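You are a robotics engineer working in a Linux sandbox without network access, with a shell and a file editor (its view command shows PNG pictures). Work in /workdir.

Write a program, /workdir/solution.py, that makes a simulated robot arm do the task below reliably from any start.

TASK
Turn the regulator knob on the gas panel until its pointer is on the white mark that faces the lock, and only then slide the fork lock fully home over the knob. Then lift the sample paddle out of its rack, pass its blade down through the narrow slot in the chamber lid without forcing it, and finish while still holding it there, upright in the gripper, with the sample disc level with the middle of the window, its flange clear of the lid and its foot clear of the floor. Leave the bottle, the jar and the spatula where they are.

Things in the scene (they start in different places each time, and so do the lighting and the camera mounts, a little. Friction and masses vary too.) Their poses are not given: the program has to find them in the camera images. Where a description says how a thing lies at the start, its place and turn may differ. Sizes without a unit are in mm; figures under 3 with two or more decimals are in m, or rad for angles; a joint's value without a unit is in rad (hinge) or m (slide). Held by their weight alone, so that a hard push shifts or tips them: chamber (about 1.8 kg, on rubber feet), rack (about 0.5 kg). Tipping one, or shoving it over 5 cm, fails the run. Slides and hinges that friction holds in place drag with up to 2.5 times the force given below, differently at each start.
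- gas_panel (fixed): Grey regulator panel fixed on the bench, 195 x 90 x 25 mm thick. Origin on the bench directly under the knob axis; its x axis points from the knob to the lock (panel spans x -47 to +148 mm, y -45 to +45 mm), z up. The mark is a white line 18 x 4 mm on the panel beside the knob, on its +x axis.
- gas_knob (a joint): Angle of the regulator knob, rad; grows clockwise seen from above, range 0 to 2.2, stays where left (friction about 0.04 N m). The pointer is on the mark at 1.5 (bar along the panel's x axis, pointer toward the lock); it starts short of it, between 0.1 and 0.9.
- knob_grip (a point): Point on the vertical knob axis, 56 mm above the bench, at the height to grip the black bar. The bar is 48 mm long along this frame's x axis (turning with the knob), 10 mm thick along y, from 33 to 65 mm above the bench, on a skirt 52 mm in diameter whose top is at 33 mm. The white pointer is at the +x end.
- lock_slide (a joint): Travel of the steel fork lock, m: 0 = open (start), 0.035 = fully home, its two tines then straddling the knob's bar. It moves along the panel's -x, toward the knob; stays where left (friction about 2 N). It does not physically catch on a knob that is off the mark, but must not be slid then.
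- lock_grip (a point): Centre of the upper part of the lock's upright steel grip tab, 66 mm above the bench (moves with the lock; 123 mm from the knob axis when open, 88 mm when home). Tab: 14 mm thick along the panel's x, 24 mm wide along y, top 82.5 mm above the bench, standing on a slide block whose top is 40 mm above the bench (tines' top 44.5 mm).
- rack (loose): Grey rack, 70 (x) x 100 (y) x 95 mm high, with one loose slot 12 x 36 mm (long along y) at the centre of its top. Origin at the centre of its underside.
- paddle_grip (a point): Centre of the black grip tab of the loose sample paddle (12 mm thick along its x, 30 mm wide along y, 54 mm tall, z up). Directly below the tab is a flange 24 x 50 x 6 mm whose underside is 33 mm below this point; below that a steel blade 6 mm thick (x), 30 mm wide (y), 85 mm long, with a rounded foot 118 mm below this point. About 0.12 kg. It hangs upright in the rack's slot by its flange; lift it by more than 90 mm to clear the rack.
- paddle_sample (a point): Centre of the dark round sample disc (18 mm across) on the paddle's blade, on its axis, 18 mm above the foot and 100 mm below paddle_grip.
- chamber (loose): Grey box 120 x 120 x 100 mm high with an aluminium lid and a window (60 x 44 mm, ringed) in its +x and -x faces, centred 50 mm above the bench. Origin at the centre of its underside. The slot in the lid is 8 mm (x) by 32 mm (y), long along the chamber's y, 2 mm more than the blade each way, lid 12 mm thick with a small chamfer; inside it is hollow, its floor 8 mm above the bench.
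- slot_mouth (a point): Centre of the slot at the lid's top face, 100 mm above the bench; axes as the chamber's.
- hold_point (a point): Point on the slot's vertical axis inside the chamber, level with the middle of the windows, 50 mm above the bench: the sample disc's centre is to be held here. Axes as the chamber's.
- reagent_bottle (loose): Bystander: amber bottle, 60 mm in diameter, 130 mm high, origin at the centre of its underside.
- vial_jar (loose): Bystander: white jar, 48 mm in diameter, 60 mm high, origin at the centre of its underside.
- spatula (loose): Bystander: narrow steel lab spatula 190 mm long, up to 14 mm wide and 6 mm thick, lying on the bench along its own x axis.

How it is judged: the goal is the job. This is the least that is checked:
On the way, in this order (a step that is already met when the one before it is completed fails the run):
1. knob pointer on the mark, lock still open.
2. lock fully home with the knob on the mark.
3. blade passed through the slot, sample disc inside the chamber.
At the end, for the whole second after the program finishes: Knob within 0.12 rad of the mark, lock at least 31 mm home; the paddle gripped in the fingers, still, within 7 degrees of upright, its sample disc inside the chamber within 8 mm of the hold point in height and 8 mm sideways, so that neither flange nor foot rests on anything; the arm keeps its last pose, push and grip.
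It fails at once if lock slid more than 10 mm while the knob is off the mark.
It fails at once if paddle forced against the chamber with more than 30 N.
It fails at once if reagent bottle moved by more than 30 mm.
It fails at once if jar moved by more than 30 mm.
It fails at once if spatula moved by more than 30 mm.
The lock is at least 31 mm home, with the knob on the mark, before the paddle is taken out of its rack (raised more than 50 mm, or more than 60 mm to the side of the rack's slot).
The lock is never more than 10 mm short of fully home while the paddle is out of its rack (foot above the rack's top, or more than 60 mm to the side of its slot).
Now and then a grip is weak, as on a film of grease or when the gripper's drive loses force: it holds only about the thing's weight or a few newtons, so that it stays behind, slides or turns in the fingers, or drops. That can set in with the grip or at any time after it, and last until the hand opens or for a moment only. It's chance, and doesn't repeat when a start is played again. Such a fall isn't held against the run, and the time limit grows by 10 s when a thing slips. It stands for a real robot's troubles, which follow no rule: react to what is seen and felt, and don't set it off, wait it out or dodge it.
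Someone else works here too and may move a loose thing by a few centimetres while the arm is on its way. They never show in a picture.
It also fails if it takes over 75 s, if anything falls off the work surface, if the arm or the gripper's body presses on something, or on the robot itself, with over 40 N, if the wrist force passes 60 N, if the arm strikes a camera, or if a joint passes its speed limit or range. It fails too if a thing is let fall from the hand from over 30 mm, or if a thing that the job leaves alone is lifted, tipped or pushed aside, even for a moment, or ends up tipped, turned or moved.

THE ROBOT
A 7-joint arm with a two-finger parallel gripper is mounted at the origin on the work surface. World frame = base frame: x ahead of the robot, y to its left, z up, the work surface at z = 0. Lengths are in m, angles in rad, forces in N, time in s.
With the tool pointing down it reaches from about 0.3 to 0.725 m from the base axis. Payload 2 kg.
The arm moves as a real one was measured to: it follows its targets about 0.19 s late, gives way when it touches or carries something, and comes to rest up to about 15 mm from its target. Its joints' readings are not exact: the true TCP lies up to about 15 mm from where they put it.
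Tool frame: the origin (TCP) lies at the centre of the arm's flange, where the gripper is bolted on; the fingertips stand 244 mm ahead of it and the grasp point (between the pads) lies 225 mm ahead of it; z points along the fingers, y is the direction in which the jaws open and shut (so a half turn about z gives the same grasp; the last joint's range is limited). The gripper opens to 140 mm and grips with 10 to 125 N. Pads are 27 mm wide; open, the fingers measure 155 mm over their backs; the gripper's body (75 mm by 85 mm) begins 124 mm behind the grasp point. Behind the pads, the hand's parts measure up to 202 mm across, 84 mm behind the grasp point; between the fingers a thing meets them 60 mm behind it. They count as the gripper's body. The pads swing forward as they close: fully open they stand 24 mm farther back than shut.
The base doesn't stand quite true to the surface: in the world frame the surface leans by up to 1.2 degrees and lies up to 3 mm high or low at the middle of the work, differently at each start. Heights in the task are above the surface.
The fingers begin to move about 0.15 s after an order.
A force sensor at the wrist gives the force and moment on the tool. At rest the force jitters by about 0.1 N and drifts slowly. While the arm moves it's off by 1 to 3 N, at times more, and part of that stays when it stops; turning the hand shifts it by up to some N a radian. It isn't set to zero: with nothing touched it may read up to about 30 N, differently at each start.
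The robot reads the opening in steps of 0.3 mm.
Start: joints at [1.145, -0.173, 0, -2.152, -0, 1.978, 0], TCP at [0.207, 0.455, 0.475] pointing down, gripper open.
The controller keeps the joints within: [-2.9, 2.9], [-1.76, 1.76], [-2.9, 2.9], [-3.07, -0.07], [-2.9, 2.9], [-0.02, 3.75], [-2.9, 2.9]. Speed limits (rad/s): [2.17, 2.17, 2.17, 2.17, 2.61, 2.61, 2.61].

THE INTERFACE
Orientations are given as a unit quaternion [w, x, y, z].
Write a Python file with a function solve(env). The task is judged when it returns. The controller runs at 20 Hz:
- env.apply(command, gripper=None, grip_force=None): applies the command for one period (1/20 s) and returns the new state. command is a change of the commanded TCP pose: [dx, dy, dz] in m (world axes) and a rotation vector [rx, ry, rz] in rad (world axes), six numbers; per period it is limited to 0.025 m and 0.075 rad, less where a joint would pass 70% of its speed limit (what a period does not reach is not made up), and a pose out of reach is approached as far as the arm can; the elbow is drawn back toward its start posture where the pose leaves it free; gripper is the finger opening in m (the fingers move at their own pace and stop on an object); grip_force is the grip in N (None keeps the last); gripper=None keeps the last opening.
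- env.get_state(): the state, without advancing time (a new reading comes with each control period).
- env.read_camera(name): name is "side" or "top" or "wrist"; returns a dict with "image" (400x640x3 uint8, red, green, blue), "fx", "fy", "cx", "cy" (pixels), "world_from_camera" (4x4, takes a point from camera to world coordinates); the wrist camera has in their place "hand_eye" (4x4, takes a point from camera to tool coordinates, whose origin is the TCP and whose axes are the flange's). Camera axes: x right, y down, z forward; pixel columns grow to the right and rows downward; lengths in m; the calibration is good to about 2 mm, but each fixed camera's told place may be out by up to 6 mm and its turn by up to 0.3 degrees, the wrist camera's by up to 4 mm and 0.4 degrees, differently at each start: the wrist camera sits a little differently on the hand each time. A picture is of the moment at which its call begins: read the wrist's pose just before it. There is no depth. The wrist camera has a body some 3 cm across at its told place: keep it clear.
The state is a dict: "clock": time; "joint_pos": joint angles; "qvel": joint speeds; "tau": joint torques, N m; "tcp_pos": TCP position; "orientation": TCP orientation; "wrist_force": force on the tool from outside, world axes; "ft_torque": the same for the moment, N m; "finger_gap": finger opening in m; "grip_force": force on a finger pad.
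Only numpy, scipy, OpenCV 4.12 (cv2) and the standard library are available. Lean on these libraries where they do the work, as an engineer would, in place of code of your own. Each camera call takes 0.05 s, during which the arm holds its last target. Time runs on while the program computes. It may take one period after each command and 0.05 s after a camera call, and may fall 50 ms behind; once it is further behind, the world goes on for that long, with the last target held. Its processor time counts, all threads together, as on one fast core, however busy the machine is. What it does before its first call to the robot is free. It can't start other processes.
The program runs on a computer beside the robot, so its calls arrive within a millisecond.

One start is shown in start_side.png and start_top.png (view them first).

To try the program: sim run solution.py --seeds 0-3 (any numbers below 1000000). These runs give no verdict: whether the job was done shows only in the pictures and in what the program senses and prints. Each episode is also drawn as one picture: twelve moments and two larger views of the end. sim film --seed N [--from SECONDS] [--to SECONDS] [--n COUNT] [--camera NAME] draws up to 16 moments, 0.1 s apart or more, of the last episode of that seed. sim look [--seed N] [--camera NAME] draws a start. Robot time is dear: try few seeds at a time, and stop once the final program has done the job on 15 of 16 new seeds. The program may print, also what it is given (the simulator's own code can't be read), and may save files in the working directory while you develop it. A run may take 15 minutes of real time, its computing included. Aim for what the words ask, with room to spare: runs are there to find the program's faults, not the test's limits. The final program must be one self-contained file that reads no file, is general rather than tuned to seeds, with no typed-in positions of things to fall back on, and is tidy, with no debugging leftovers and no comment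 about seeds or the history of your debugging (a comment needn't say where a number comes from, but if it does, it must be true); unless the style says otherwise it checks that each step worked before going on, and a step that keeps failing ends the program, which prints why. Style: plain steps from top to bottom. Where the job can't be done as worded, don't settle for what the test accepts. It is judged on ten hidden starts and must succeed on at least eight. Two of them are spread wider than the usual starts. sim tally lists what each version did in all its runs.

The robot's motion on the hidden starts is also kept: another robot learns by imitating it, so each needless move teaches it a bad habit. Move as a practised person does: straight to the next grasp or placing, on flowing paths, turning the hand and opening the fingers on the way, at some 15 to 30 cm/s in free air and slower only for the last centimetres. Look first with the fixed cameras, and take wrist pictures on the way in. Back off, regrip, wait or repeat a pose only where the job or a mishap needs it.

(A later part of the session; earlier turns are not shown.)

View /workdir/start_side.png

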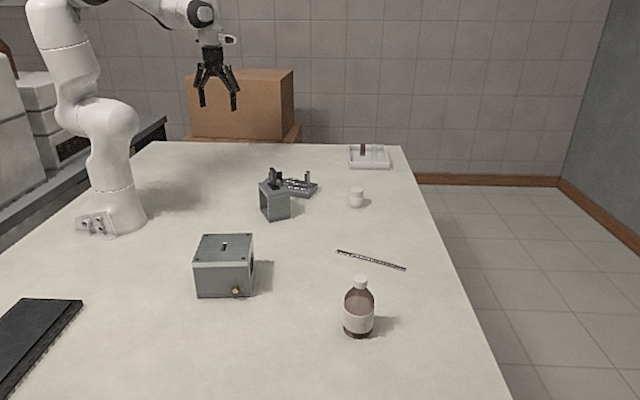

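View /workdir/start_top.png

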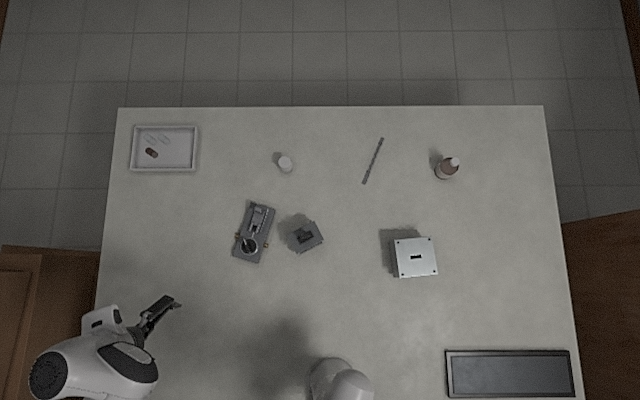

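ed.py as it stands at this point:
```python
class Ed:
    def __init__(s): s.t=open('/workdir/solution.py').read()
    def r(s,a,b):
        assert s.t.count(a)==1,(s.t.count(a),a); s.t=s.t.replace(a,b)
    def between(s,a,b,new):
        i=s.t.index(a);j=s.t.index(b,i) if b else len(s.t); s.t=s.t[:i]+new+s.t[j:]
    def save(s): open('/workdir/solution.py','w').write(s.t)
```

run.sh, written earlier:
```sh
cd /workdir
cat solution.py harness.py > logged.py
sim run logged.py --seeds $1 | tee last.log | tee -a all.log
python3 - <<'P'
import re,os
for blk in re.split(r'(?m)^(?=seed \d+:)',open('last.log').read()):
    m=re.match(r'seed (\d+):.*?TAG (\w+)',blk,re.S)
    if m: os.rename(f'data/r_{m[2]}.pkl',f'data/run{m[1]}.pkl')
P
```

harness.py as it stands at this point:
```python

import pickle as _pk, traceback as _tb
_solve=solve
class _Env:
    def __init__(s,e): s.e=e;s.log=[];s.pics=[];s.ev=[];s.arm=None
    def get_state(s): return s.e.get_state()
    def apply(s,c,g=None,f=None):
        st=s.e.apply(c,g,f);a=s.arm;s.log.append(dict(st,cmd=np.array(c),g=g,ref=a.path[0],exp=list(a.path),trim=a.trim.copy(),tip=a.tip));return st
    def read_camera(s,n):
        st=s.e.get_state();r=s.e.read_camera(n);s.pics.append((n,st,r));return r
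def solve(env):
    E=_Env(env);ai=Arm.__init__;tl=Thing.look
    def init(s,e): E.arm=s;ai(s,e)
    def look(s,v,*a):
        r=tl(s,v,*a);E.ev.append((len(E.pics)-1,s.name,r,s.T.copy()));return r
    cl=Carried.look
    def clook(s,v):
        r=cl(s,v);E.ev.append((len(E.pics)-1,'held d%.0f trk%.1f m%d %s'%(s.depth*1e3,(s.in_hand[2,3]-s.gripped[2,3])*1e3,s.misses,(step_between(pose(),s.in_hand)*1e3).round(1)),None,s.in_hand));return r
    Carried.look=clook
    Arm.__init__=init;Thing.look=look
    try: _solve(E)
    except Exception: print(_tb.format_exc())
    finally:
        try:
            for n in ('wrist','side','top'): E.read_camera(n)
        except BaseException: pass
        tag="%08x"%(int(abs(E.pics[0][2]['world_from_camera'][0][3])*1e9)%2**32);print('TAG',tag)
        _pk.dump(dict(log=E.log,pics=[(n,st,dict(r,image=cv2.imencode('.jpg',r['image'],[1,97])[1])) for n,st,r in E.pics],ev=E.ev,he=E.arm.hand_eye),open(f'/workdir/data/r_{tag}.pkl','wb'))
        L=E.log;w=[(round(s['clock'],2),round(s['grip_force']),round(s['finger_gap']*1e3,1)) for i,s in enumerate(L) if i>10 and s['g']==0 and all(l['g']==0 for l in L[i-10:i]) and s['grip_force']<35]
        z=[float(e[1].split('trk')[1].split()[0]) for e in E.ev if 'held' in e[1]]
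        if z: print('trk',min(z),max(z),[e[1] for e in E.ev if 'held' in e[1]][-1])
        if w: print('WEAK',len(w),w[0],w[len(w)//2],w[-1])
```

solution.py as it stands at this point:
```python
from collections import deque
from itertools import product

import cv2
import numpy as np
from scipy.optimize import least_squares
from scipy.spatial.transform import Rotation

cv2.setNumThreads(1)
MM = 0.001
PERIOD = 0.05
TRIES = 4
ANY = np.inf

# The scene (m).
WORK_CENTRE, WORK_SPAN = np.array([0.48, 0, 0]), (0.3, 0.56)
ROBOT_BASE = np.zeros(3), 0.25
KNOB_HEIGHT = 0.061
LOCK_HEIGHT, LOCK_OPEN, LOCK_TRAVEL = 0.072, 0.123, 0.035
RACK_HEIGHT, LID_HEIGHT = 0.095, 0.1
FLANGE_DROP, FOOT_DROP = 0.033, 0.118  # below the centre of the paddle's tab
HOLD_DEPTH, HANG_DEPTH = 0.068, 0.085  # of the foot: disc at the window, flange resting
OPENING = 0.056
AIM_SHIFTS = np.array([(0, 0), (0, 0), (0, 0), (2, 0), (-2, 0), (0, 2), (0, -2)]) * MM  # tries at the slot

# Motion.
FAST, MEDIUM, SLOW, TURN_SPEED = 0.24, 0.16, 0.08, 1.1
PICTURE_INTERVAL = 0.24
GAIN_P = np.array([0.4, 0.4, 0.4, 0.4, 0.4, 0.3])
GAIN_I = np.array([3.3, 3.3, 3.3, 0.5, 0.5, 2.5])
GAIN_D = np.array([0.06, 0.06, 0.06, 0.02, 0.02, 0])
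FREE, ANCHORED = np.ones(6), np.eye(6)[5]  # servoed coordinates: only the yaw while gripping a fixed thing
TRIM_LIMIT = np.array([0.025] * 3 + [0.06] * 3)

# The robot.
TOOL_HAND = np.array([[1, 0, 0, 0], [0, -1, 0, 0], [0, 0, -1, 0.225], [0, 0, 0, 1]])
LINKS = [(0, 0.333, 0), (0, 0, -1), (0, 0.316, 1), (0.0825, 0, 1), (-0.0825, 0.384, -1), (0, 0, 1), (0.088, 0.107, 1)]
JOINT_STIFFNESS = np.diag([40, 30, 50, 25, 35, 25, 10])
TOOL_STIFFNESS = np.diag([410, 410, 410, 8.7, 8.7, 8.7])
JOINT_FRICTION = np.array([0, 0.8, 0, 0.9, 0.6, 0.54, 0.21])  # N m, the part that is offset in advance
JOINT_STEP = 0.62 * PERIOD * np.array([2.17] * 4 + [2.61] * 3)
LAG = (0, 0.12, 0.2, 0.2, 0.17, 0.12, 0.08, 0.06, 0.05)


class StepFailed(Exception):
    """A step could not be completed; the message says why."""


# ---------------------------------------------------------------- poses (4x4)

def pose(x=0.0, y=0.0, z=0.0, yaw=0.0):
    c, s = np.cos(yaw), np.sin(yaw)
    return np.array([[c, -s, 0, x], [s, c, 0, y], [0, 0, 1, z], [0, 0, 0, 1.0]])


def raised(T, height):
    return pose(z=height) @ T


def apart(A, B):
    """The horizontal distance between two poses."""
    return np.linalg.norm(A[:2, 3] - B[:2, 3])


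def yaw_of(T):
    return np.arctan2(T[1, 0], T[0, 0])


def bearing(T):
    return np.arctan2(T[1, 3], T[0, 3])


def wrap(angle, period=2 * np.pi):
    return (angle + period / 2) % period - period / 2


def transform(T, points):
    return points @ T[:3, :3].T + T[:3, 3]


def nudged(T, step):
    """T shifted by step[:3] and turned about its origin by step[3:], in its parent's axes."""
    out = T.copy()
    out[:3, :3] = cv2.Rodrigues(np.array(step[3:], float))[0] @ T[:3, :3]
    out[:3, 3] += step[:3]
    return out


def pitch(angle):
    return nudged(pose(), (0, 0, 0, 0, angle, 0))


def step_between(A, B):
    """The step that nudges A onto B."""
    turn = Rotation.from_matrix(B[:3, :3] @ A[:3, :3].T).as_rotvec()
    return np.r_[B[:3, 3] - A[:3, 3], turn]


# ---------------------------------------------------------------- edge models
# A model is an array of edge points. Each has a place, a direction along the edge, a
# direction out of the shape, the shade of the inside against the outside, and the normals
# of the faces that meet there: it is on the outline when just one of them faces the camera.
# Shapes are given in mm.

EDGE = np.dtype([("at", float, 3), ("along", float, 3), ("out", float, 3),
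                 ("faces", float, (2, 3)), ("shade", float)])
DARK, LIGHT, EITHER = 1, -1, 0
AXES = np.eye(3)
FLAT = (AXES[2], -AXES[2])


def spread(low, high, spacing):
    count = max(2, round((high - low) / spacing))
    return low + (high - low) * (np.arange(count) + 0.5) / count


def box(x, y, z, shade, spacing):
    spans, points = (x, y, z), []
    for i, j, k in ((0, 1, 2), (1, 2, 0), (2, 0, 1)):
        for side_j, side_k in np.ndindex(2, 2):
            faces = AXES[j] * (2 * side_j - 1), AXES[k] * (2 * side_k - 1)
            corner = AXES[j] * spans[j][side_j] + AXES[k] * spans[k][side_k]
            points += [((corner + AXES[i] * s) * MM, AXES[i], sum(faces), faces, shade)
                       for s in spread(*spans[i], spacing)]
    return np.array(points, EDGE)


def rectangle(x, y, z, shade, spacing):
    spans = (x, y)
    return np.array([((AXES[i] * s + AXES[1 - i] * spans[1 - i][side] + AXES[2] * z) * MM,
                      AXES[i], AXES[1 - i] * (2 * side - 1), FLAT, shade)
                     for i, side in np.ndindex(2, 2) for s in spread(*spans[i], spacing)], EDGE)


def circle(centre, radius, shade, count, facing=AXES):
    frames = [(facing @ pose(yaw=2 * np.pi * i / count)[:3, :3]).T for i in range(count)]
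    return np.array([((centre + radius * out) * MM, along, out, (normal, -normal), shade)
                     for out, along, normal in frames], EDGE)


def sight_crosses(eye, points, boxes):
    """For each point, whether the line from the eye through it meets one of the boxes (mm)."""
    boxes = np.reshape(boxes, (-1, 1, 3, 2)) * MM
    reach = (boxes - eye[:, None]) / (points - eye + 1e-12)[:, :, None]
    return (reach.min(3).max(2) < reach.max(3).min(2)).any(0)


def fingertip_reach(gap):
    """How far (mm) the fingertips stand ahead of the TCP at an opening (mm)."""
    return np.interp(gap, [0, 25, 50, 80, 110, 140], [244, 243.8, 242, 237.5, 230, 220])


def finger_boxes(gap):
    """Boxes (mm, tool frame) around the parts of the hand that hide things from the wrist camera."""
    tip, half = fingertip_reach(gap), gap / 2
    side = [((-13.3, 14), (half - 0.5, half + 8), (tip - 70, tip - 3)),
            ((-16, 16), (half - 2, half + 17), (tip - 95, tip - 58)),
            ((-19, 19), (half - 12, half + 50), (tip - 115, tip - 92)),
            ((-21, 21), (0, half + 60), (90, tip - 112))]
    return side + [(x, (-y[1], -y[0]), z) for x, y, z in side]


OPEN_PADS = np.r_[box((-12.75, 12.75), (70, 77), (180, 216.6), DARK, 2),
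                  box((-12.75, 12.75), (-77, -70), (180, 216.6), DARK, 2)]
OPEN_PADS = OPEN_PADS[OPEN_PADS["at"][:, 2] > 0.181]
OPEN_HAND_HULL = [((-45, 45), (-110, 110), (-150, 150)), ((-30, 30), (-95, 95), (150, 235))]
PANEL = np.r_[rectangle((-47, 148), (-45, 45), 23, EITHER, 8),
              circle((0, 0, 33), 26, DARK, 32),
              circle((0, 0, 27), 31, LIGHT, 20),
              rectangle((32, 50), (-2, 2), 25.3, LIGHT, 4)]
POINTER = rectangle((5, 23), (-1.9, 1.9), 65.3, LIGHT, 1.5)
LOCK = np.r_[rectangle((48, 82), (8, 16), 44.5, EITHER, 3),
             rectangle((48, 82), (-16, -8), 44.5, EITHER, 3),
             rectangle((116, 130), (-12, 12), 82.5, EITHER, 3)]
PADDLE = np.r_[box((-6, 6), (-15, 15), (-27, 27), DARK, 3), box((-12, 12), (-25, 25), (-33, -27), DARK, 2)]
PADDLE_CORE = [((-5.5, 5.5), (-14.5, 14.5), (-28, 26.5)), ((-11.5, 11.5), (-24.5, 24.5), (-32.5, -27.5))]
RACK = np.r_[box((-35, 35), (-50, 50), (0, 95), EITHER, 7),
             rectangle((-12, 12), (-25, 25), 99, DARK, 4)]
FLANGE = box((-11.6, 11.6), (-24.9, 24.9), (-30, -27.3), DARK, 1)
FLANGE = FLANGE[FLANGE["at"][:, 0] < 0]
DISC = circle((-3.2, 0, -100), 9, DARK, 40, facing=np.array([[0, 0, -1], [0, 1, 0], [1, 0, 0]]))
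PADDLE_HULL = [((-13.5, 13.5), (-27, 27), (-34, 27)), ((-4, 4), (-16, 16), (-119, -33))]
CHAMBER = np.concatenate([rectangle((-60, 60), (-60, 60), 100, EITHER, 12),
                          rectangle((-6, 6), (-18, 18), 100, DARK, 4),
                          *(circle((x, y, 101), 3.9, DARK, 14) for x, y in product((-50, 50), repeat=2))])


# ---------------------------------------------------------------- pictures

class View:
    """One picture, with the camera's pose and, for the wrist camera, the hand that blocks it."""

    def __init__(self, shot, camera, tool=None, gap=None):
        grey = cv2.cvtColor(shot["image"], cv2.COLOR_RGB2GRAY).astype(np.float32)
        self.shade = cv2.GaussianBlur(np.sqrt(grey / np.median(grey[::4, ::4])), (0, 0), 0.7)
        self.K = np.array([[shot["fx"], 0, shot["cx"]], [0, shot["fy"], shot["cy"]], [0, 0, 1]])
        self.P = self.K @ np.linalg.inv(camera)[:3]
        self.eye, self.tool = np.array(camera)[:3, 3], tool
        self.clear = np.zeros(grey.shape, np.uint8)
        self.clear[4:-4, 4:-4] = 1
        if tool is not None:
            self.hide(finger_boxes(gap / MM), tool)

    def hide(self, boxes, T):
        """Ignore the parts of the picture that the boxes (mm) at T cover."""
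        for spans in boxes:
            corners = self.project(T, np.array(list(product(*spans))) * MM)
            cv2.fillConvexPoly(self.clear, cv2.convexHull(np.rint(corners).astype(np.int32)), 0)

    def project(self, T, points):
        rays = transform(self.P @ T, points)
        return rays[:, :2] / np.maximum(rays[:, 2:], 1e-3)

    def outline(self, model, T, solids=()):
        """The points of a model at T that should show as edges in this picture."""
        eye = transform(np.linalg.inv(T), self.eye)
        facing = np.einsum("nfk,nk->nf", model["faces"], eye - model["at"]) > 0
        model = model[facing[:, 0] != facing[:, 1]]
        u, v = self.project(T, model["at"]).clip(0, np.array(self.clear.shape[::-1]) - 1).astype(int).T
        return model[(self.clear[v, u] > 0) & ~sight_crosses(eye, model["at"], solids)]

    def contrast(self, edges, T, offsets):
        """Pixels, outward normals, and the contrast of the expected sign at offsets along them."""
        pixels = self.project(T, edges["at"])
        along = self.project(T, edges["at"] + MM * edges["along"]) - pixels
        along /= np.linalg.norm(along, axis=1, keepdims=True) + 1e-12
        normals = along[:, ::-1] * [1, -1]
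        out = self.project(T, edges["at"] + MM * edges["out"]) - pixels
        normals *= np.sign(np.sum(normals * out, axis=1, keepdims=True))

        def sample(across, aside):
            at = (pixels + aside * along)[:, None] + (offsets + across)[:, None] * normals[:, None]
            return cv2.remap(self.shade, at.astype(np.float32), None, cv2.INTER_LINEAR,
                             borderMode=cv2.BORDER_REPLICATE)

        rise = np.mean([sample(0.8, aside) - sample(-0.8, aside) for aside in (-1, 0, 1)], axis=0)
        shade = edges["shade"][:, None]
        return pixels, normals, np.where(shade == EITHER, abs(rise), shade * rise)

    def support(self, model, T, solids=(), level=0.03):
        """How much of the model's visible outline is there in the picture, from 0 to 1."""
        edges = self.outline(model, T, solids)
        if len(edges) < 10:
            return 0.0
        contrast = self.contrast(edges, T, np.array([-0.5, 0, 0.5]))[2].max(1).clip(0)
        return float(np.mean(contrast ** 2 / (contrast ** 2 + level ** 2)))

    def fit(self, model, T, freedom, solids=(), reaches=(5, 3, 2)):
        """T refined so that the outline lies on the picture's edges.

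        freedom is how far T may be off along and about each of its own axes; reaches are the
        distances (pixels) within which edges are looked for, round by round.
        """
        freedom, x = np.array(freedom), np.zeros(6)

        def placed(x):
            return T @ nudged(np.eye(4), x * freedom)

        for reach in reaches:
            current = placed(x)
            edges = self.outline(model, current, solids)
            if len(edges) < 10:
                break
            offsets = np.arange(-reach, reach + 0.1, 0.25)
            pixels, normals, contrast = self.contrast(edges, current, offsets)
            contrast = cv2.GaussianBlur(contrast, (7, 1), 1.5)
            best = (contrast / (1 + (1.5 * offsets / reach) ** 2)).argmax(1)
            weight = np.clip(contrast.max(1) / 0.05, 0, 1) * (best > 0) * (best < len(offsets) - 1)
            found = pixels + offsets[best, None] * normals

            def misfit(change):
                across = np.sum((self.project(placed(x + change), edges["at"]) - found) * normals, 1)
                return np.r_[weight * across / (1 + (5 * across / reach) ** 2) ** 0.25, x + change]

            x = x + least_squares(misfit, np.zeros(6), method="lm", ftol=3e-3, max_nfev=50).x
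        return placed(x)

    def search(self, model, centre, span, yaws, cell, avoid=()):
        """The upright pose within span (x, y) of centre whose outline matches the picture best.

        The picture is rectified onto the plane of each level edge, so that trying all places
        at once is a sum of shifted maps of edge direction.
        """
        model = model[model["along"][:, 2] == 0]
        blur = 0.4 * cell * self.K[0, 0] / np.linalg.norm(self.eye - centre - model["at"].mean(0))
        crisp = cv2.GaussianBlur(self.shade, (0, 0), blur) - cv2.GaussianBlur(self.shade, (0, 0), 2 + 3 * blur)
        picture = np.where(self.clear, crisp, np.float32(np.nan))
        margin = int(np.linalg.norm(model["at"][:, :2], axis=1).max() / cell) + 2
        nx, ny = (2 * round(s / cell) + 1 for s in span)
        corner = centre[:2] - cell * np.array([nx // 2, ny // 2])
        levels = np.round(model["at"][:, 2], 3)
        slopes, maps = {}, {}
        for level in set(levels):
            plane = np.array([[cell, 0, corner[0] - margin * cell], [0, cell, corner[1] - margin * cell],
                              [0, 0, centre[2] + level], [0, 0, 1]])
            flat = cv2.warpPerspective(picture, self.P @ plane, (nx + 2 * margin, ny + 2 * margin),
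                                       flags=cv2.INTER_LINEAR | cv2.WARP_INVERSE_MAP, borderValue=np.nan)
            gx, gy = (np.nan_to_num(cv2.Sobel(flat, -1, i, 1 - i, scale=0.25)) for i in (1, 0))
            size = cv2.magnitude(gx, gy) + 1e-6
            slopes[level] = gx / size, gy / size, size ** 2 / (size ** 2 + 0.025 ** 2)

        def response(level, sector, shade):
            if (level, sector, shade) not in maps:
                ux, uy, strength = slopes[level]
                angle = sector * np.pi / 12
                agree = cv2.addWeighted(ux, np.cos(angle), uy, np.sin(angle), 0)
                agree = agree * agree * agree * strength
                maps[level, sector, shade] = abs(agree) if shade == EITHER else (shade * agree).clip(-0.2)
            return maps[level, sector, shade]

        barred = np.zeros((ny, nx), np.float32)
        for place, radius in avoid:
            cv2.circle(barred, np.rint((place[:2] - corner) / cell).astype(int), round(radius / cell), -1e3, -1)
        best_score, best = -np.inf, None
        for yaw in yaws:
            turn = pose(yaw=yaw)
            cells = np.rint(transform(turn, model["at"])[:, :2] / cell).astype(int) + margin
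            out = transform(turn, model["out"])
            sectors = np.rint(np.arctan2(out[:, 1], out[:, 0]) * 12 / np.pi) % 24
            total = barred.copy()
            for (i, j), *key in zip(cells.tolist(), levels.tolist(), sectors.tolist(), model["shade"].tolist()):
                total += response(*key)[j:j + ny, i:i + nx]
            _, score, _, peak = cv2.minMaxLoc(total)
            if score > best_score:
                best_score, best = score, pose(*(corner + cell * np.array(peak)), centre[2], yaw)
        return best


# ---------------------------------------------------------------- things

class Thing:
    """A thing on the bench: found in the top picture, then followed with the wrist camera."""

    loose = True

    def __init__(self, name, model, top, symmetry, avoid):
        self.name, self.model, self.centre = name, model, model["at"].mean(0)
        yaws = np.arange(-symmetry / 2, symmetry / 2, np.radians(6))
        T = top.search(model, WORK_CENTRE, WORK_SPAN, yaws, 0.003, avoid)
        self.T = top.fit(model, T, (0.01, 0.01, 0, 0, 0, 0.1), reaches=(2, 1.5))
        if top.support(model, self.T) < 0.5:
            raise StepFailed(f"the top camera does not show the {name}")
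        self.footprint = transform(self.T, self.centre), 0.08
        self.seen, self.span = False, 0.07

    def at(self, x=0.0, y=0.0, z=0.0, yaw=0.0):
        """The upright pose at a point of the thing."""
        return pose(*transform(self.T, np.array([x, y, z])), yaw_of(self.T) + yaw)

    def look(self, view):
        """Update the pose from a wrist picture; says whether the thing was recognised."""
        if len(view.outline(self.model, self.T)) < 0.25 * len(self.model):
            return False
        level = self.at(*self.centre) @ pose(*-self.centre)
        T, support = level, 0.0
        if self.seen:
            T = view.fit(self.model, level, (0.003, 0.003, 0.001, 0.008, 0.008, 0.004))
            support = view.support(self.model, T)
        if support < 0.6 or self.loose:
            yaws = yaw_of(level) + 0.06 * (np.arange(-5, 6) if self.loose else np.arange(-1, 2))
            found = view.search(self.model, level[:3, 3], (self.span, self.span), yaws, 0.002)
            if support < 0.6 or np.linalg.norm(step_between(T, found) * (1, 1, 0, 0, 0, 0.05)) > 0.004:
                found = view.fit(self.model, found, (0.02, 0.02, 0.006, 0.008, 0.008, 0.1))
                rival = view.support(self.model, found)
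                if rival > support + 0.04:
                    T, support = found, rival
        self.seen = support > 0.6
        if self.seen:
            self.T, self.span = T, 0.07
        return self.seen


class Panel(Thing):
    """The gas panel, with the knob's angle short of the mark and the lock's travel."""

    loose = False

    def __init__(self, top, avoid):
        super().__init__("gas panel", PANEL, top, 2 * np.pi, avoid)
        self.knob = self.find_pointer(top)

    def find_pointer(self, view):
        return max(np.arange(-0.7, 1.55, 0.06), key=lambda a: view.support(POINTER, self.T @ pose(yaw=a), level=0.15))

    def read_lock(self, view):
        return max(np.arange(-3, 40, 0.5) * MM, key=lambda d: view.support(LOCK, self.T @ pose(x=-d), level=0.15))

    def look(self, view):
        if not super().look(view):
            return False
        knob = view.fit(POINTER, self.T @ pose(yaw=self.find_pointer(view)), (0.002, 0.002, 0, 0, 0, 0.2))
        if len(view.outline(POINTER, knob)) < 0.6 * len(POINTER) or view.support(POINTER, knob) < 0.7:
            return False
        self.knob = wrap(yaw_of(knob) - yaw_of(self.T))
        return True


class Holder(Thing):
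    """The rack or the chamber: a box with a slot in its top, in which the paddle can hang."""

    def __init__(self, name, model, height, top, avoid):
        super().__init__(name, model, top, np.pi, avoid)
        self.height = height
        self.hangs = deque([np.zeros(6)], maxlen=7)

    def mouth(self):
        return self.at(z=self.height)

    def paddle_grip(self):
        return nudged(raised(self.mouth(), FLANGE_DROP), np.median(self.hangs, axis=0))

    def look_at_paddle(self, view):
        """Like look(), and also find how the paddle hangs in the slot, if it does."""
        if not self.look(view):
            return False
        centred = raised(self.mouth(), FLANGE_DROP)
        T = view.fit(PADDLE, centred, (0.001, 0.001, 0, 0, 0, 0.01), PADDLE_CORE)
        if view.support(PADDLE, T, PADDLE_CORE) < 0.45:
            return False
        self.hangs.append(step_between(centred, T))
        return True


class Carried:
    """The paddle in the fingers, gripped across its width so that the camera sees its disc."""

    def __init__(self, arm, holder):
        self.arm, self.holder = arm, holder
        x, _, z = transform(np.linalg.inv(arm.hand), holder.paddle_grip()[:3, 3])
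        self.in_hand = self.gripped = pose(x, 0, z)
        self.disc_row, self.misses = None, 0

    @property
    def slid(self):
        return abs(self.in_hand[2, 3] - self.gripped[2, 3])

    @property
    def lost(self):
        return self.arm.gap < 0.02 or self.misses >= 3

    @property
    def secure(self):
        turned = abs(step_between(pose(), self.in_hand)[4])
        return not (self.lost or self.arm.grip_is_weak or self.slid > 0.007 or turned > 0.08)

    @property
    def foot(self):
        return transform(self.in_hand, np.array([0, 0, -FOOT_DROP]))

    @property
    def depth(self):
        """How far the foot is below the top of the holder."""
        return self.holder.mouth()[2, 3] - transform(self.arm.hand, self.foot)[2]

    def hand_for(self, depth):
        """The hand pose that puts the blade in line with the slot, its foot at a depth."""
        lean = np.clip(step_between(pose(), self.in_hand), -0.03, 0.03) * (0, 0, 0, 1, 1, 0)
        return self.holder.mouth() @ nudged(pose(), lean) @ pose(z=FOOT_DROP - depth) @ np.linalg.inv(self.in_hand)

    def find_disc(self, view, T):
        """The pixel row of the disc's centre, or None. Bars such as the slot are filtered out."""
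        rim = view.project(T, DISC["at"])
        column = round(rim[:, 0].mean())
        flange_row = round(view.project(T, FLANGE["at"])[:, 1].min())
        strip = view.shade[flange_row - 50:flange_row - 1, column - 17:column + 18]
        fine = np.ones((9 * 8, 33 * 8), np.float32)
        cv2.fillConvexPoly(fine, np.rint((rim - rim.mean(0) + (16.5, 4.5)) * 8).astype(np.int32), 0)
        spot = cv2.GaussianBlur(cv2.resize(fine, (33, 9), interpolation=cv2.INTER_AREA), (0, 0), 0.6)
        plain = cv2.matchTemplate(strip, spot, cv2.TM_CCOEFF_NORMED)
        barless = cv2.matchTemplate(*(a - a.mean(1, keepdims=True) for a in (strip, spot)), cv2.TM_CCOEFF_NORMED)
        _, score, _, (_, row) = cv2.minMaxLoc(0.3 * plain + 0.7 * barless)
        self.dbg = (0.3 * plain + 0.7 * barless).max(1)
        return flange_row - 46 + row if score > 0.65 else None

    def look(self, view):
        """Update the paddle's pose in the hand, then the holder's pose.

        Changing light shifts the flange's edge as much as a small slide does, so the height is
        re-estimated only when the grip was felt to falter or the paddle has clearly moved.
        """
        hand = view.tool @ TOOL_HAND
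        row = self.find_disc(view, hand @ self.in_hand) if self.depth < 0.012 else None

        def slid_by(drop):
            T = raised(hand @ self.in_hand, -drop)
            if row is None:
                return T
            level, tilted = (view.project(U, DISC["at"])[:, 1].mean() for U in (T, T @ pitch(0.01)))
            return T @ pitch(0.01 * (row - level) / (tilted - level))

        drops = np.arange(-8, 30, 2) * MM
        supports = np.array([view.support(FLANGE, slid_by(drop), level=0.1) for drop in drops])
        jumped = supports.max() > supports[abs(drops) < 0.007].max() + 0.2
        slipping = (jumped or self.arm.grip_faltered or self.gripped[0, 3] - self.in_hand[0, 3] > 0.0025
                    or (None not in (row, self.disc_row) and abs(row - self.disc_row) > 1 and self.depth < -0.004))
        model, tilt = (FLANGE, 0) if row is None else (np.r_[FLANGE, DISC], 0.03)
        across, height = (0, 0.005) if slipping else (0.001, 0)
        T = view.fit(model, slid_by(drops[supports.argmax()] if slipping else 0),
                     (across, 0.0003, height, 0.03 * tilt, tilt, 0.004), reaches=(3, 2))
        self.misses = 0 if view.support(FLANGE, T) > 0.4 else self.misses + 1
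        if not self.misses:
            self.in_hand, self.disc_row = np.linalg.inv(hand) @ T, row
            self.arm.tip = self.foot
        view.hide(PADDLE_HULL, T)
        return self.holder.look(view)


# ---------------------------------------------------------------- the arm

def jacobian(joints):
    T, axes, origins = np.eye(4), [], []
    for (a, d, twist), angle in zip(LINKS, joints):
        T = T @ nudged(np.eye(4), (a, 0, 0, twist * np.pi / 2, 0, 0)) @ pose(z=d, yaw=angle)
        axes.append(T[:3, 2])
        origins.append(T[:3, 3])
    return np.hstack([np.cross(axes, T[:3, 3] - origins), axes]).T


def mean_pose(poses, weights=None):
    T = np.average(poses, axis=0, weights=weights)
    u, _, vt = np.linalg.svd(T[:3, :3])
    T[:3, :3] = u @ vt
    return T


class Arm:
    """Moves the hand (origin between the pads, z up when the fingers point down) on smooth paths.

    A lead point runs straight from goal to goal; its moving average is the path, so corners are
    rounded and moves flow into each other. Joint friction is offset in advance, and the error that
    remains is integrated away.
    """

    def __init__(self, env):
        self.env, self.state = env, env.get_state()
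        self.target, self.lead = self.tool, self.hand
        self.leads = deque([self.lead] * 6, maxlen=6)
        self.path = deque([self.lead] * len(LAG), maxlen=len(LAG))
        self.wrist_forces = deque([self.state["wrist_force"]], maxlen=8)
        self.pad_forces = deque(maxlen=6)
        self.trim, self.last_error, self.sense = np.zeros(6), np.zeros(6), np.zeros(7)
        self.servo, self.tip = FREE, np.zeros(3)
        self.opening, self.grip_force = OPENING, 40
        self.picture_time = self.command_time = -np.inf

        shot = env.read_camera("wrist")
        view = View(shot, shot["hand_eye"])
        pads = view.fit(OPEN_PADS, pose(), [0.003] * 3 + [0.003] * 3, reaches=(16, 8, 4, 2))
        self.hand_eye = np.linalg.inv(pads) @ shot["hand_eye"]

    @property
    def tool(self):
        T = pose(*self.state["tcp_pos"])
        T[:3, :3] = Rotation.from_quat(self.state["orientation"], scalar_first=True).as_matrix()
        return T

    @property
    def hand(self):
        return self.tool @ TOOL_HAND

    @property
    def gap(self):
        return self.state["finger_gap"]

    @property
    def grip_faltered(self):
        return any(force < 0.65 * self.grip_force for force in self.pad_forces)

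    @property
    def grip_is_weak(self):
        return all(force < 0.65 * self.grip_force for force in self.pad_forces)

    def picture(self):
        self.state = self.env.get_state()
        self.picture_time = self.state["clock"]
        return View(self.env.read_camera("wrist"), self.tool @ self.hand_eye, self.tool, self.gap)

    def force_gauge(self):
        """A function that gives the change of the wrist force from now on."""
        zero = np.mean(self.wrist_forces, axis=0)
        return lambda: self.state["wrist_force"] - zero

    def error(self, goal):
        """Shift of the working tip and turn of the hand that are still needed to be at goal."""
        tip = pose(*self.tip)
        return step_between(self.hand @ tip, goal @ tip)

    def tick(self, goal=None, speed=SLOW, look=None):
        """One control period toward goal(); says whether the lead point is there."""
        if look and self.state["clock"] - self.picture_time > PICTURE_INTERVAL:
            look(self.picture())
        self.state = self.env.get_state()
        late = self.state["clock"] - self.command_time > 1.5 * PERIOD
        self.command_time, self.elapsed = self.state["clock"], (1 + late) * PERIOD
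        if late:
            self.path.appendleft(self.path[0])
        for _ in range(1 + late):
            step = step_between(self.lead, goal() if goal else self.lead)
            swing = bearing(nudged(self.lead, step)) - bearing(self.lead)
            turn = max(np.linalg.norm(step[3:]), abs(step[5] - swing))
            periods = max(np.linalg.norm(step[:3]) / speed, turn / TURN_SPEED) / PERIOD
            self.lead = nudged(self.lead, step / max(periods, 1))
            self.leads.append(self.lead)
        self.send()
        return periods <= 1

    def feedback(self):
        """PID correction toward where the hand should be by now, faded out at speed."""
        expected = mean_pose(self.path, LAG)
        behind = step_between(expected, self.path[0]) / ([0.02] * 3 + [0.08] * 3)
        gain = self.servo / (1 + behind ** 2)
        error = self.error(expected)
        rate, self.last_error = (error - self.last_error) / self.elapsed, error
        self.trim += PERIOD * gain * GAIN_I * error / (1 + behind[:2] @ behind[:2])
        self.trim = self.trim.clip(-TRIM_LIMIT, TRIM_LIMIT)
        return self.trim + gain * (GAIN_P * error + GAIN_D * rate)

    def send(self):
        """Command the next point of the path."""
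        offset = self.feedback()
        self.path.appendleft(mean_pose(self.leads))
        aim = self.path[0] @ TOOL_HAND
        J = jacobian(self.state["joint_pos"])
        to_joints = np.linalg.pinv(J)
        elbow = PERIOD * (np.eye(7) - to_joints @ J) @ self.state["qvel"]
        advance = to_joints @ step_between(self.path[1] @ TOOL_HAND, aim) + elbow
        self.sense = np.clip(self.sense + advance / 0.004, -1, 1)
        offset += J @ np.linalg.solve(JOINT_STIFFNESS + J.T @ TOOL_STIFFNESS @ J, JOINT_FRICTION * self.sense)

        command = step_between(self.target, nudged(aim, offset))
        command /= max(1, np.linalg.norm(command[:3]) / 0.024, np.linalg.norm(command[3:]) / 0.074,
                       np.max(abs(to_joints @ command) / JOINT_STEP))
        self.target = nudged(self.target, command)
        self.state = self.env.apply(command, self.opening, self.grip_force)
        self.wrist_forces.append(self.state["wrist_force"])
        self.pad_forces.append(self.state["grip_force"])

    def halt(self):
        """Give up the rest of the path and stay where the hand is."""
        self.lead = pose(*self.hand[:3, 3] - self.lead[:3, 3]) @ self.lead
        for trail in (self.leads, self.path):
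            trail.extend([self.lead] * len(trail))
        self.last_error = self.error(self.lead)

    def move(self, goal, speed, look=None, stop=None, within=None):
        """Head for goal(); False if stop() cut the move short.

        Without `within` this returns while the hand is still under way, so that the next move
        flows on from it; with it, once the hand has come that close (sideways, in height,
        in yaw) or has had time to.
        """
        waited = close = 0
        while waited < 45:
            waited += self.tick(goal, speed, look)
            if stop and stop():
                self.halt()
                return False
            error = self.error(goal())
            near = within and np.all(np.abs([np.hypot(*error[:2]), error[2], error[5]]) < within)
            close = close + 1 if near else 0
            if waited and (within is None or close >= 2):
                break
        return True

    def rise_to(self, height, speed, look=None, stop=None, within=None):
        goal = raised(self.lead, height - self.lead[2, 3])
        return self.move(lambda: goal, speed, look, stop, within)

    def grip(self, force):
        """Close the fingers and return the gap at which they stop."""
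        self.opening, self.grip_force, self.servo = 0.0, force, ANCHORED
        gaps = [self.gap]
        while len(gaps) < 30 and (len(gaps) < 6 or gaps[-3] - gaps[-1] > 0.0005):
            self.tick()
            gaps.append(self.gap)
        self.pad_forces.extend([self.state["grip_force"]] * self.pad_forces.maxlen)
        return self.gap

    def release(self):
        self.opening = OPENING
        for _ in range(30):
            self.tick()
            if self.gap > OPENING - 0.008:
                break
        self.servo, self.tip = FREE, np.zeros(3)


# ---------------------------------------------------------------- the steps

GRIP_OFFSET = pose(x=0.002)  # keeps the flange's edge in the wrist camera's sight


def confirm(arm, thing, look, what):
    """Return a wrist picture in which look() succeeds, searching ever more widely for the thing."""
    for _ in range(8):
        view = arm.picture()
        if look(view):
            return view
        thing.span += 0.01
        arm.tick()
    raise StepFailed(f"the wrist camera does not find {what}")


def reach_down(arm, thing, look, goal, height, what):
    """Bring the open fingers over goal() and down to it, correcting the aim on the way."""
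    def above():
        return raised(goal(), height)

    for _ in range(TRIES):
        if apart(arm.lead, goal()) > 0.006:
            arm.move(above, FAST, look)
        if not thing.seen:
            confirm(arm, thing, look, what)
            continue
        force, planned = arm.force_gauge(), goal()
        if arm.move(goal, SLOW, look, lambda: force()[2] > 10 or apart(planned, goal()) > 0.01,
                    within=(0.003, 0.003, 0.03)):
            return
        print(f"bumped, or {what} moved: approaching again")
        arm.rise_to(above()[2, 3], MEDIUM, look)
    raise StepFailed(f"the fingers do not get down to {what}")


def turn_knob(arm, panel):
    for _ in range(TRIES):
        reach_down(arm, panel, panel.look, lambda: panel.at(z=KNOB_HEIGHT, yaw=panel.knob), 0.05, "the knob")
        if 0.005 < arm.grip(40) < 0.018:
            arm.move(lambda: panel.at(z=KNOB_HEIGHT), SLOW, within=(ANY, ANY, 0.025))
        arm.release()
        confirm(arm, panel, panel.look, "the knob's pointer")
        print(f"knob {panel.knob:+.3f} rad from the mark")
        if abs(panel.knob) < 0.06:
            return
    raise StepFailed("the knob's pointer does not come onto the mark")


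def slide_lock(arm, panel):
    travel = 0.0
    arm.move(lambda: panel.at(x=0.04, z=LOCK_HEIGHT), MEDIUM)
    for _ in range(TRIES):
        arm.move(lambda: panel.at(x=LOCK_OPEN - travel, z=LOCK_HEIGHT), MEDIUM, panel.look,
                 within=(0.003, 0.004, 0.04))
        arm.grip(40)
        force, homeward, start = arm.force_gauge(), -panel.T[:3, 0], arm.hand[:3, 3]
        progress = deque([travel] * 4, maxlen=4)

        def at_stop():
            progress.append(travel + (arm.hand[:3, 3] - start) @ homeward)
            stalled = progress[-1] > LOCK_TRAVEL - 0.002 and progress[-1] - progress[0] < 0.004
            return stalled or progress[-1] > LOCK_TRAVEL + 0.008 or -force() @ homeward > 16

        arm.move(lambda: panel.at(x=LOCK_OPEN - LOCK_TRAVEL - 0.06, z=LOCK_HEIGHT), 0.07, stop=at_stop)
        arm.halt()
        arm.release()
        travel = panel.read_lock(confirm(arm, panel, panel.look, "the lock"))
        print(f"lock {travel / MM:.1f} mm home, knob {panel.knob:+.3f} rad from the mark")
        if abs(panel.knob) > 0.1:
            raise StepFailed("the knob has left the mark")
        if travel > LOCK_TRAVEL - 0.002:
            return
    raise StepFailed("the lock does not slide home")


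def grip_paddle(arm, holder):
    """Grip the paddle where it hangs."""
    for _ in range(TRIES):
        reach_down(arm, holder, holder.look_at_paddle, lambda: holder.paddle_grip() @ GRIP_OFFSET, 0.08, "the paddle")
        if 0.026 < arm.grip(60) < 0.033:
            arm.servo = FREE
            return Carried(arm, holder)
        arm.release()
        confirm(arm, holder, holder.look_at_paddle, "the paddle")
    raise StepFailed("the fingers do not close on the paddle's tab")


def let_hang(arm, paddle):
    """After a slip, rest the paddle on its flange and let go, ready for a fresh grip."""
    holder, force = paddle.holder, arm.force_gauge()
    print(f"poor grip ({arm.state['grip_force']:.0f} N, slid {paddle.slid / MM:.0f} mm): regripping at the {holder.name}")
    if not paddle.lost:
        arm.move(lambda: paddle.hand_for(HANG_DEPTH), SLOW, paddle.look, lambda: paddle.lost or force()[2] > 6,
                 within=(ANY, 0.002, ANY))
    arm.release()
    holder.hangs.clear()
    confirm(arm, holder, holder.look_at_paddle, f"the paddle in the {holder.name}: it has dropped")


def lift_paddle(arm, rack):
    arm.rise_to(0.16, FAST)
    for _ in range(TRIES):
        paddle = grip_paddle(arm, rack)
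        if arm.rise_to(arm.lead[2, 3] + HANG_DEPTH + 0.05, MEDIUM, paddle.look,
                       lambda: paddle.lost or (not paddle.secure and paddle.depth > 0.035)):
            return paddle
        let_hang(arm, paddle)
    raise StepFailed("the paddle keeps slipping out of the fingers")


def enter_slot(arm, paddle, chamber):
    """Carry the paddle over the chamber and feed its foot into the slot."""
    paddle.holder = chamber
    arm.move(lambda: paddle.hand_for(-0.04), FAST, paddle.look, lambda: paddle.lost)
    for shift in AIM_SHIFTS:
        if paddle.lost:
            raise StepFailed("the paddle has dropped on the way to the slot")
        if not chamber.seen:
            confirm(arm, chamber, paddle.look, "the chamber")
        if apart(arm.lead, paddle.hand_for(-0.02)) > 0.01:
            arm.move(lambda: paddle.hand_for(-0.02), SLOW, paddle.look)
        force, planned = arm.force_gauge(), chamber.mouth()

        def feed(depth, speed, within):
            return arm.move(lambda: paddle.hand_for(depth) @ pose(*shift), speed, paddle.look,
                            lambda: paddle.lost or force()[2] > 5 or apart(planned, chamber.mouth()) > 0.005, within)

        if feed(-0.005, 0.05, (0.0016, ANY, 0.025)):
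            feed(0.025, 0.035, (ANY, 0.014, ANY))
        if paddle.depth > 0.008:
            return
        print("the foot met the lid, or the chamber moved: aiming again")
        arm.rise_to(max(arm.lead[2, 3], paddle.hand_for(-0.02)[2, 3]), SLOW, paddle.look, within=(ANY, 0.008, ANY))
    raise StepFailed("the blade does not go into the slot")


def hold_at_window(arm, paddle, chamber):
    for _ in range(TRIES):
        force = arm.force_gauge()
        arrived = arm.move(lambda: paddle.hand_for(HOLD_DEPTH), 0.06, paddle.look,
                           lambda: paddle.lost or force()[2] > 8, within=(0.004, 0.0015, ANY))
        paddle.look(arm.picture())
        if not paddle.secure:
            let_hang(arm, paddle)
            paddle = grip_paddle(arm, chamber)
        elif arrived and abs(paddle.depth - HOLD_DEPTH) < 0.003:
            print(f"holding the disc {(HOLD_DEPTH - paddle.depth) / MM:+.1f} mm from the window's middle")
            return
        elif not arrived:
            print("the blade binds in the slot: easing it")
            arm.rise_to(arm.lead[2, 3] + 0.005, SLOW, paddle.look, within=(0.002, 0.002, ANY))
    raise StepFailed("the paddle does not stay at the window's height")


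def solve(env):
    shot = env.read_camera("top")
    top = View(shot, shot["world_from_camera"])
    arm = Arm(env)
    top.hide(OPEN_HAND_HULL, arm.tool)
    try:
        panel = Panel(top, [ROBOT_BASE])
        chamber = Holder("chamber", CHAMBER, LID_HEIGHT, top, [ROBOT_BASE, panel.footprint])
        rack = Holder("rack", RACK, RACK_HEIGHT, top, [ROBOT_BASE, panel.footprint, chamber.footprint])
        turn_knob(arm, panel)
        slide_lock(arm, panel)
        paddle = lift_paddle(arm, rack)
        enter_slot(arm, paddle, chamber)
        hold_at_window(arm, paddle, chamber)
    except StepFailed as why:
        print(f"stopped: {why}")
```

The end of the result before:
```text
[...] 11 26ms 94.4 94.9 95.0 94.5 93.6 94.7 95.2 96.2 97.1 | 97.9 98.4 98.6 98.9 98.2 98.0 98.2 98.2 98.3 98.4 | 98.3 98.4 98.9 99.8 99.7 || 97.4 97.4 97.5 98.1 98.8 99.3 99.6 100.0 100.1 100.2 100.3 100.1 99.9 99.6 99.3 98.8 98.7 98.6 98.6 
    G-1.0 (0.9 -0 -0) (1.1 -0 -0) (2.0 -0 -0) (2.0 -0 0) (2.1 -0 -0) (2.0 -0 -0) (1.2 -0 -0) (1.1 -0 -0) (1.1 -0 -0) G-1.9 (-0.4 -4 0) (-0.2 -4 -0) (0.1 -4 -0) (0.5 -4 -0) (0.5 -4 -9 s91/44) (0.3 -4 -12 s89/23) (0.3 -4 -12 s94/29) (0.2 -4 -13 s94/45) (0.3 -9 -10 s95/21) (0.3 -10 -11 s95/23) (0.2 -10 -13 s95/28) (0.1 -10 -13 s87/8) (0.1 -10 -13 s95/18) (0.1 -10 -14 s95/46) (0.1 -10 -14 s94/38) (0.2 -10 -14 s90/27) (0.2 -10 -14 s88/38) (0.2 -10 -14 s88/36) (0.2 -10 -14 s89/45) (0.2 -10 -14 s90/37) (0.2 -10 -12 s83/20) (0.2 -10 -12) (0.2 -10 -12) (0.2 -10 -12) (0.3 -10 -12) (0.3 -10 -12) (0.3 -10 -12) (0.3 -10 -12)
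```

```bash
cd /workdir; python3 - <<'E'
from ed import Ed
e=Ed()
e.r("        self.dbg = (0.3 * plain + 0.7 * barless).max(1)\n","");e.r("score > 0.65","score > 0.72")
e.r("(0.003, 0.003, 0.001, 0.008","(0.003, 0.003, 0.002, 0.008")
e.r('''                 within=(ANY, 0.002, ANY))
    arm.release()''','''                 within=(ANY, 0.002, ANY))
    if not paddle.lost and paddle.depth < HANG_DEPTH - 0.02:
        raise StepFailed(f"the paddle jams in the {holder.name}, so it cannot be let go")
    arm.release()''')
e.save()
s=open('harness.py').read().replace("    try: _solve(E)\n","""    try:
        _solve(E)
        a=E.arm;print('done at %.1f'%a.state['clock'])
        if TOUCH and .026<a.gap<.033:
            H=a.hand
            for _ in range(20): a.state=E.apply(np.zeros(6))
            print('drift',(step_between(H,a.hand)*1e3).round(1));z=a.hand[2,3];f=a.force_gauge();a.halt();a.rise_to(z-.03,.012,None,lambda:f()[2]>2.5);print('flange was %.1f above lid'%((z-a.hand[2,3])*1e3))
""").replace("_solve=solve","_solve=solve\nTOUCH=True");open('harness.py','w').write(s)
E
bash run.sh 3,12-18 | grep -v -e drawn -e TAG -e printed | sed 's/(forces smoothed.*limit)//'
```

```text
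seed 3: ran (24.17 s, 0.42 s of it while the program computed)
  peaks : {'wrist_N': 12.96, 'joint_speed': 0.42}; upsets: ['chamber was moved 25 mm at 14.1 s']
    knob +0.020 rad from the mark
    lock 35.5 mm home, knob -0.002 rad from the mark
    poor grip (18 N, slid 3 mm): regripping at the chamber
    holding the disc +0.4 mm from the window's middle
    done at 19.9
    drift [ 0.   0.1  0.4  0.7 -0.6  3.2]
    flange was 17.8 above lid
    trk -4.1 4.3 held d68 trk-0.0 m0 [-2.8 -0.2 -2.  -0.   0.   4.5]
    WEAK 92 (12.62, 20, 29.4) (15.47, 18, 29.4) (18.32, 19, 29.4)
seed 12: ran (21.66 s, 0.46 s of it while the program computed)
  peaks : {'wrist_N': 11.98, 'joint_speed': 0.42}
    knob +0.014 rad from the mark
    lock 35.5 mm home, knob +0.002 rad from the mark
    holding the disc -0.1 mm from the window's middle
    done at 17.6
    drift [ 0.3 -0.3 -0.4  4.  -3.6 -1.7]
    flange was 15.2 above lid
    trk 0.0 0.0 held d68 trk-0.0 m0 [ -2.5  -1.   -0.6  -1.1 -26.   -1.3]
seed 13: ran (21.33 s, 0.48 s of it while the program computed)
  peaks : {'wrist_N': 10.48, 'joint_speed': 0.41}; upsets: ['chamber was moved 32 mm at 11.3 s']
    knob -0.007 rad from the mark
    lock 35.0 mm home, knob +0.008 rad from the mark
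    holding the disc -0.4 mm from the window's middle
    done at 17.3
    drift [ 0.5 -0.  -0.3  0.4 -1.4  3.4]
    flange was 15.4 above lid
    trk 0.0 0.0 held d68 trk-0.0 m0 [ -1.6  -0.1   0.3   0.1 -10.4   3.3]
seed 14: ran (11.2 s, 0.45 s of it while the program computed)
  peaks : {'wrist_N': 14.71, 'joint_speed': 0.42}
    knob -0.000 rad from the mark
    stopped: the wrist camera does not find the lock
    done at 9.8
seed 15: ran (22.17 s, 0.42 s of it while the program computed)
  peaks : {'wrist_N': 13.57, 'joint_speed': 0.41}
    knob -0.004 rad from the mark
    lock 35.5 mm home, knob -0.003 rad from the mark
    holding the disc -0.5 mm from the window's middle
    done at 18.1
    drift [ 0.4  0.2  0.  -0.4 -1.3  1.1]
    flange was 15.9 above lid
    trk 0.0 0.0 held d69 trk-0.0 m0 [ -1.8  -0.1   1.   -0.1 -34.2   4.8]
seed 16: ran (22.02 s, 0.42 s of it while the program computed)
  peaks : {'wrist_N': 11.31, 'joint_speed': 0.43}; upsets: ['chamber was moved 20 mm at 14.2 s']
    knob +0.041 rad from the mark
    lock 35.0 mm home, knob +0.045 rad from the mark
    the foot met the lid, or the chamber moved: aiming again
    holding the disc +0.1 mm from the window's middle
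    done at 18.0
    drift [ 0.5 -0.  -0.5  0.8 -1.4  6.9]
    flange was 15.2 above lid
    trk 0.0 0.0 held d68 trk-0.0 m0 [ -1.3  -0.5   0.   -1.4 -13.4  -0.6]
seed 17: ran (22.52 s, 0.42 s of it while the program computed)
  peaks : {'wrist_N': 10.8, 'joint_speed': 0.41}
    knob -0.005 rad from the mark
    lock 35.0 mm home, knob -0.004 rad from the mark
    holding the disc -0.5 mm from the window's middle
    done at 18.4
    drift [ 0.4  0.1  0.2 -0.7 -1.1 -0.2]
    flange was 16.3 above lid
    trk 0.0 0.0 held d69 trk-0.0 m0 [ -1.7  -0.2   0.7  -0.5 -15.6   6.5]
seed 18: ran (21.67 s, 0.37 s of it while the program computed)
  peaks : {'wrist_N': 12.17, 'joint_speed': 0.42}; upsets: ['chamber was moved 35 mm at 9.9 s']
    knob +0.006 rad from the mark
    lock 36.0 mm home, knob +0.002 rad from the mark
    holding the disc +0.0 mm from the window's middle
    done at 17.6
    drift [ 0.1  0.  -0.6 -0.2  0.2  0.5]
    flange was 15.5 above lid
    trk -0.0 -0.0 held d68 trk-0.0 m0 [ -1.2  -0.6  -0.1  -1.4 -20.    6.1]
8 run
```

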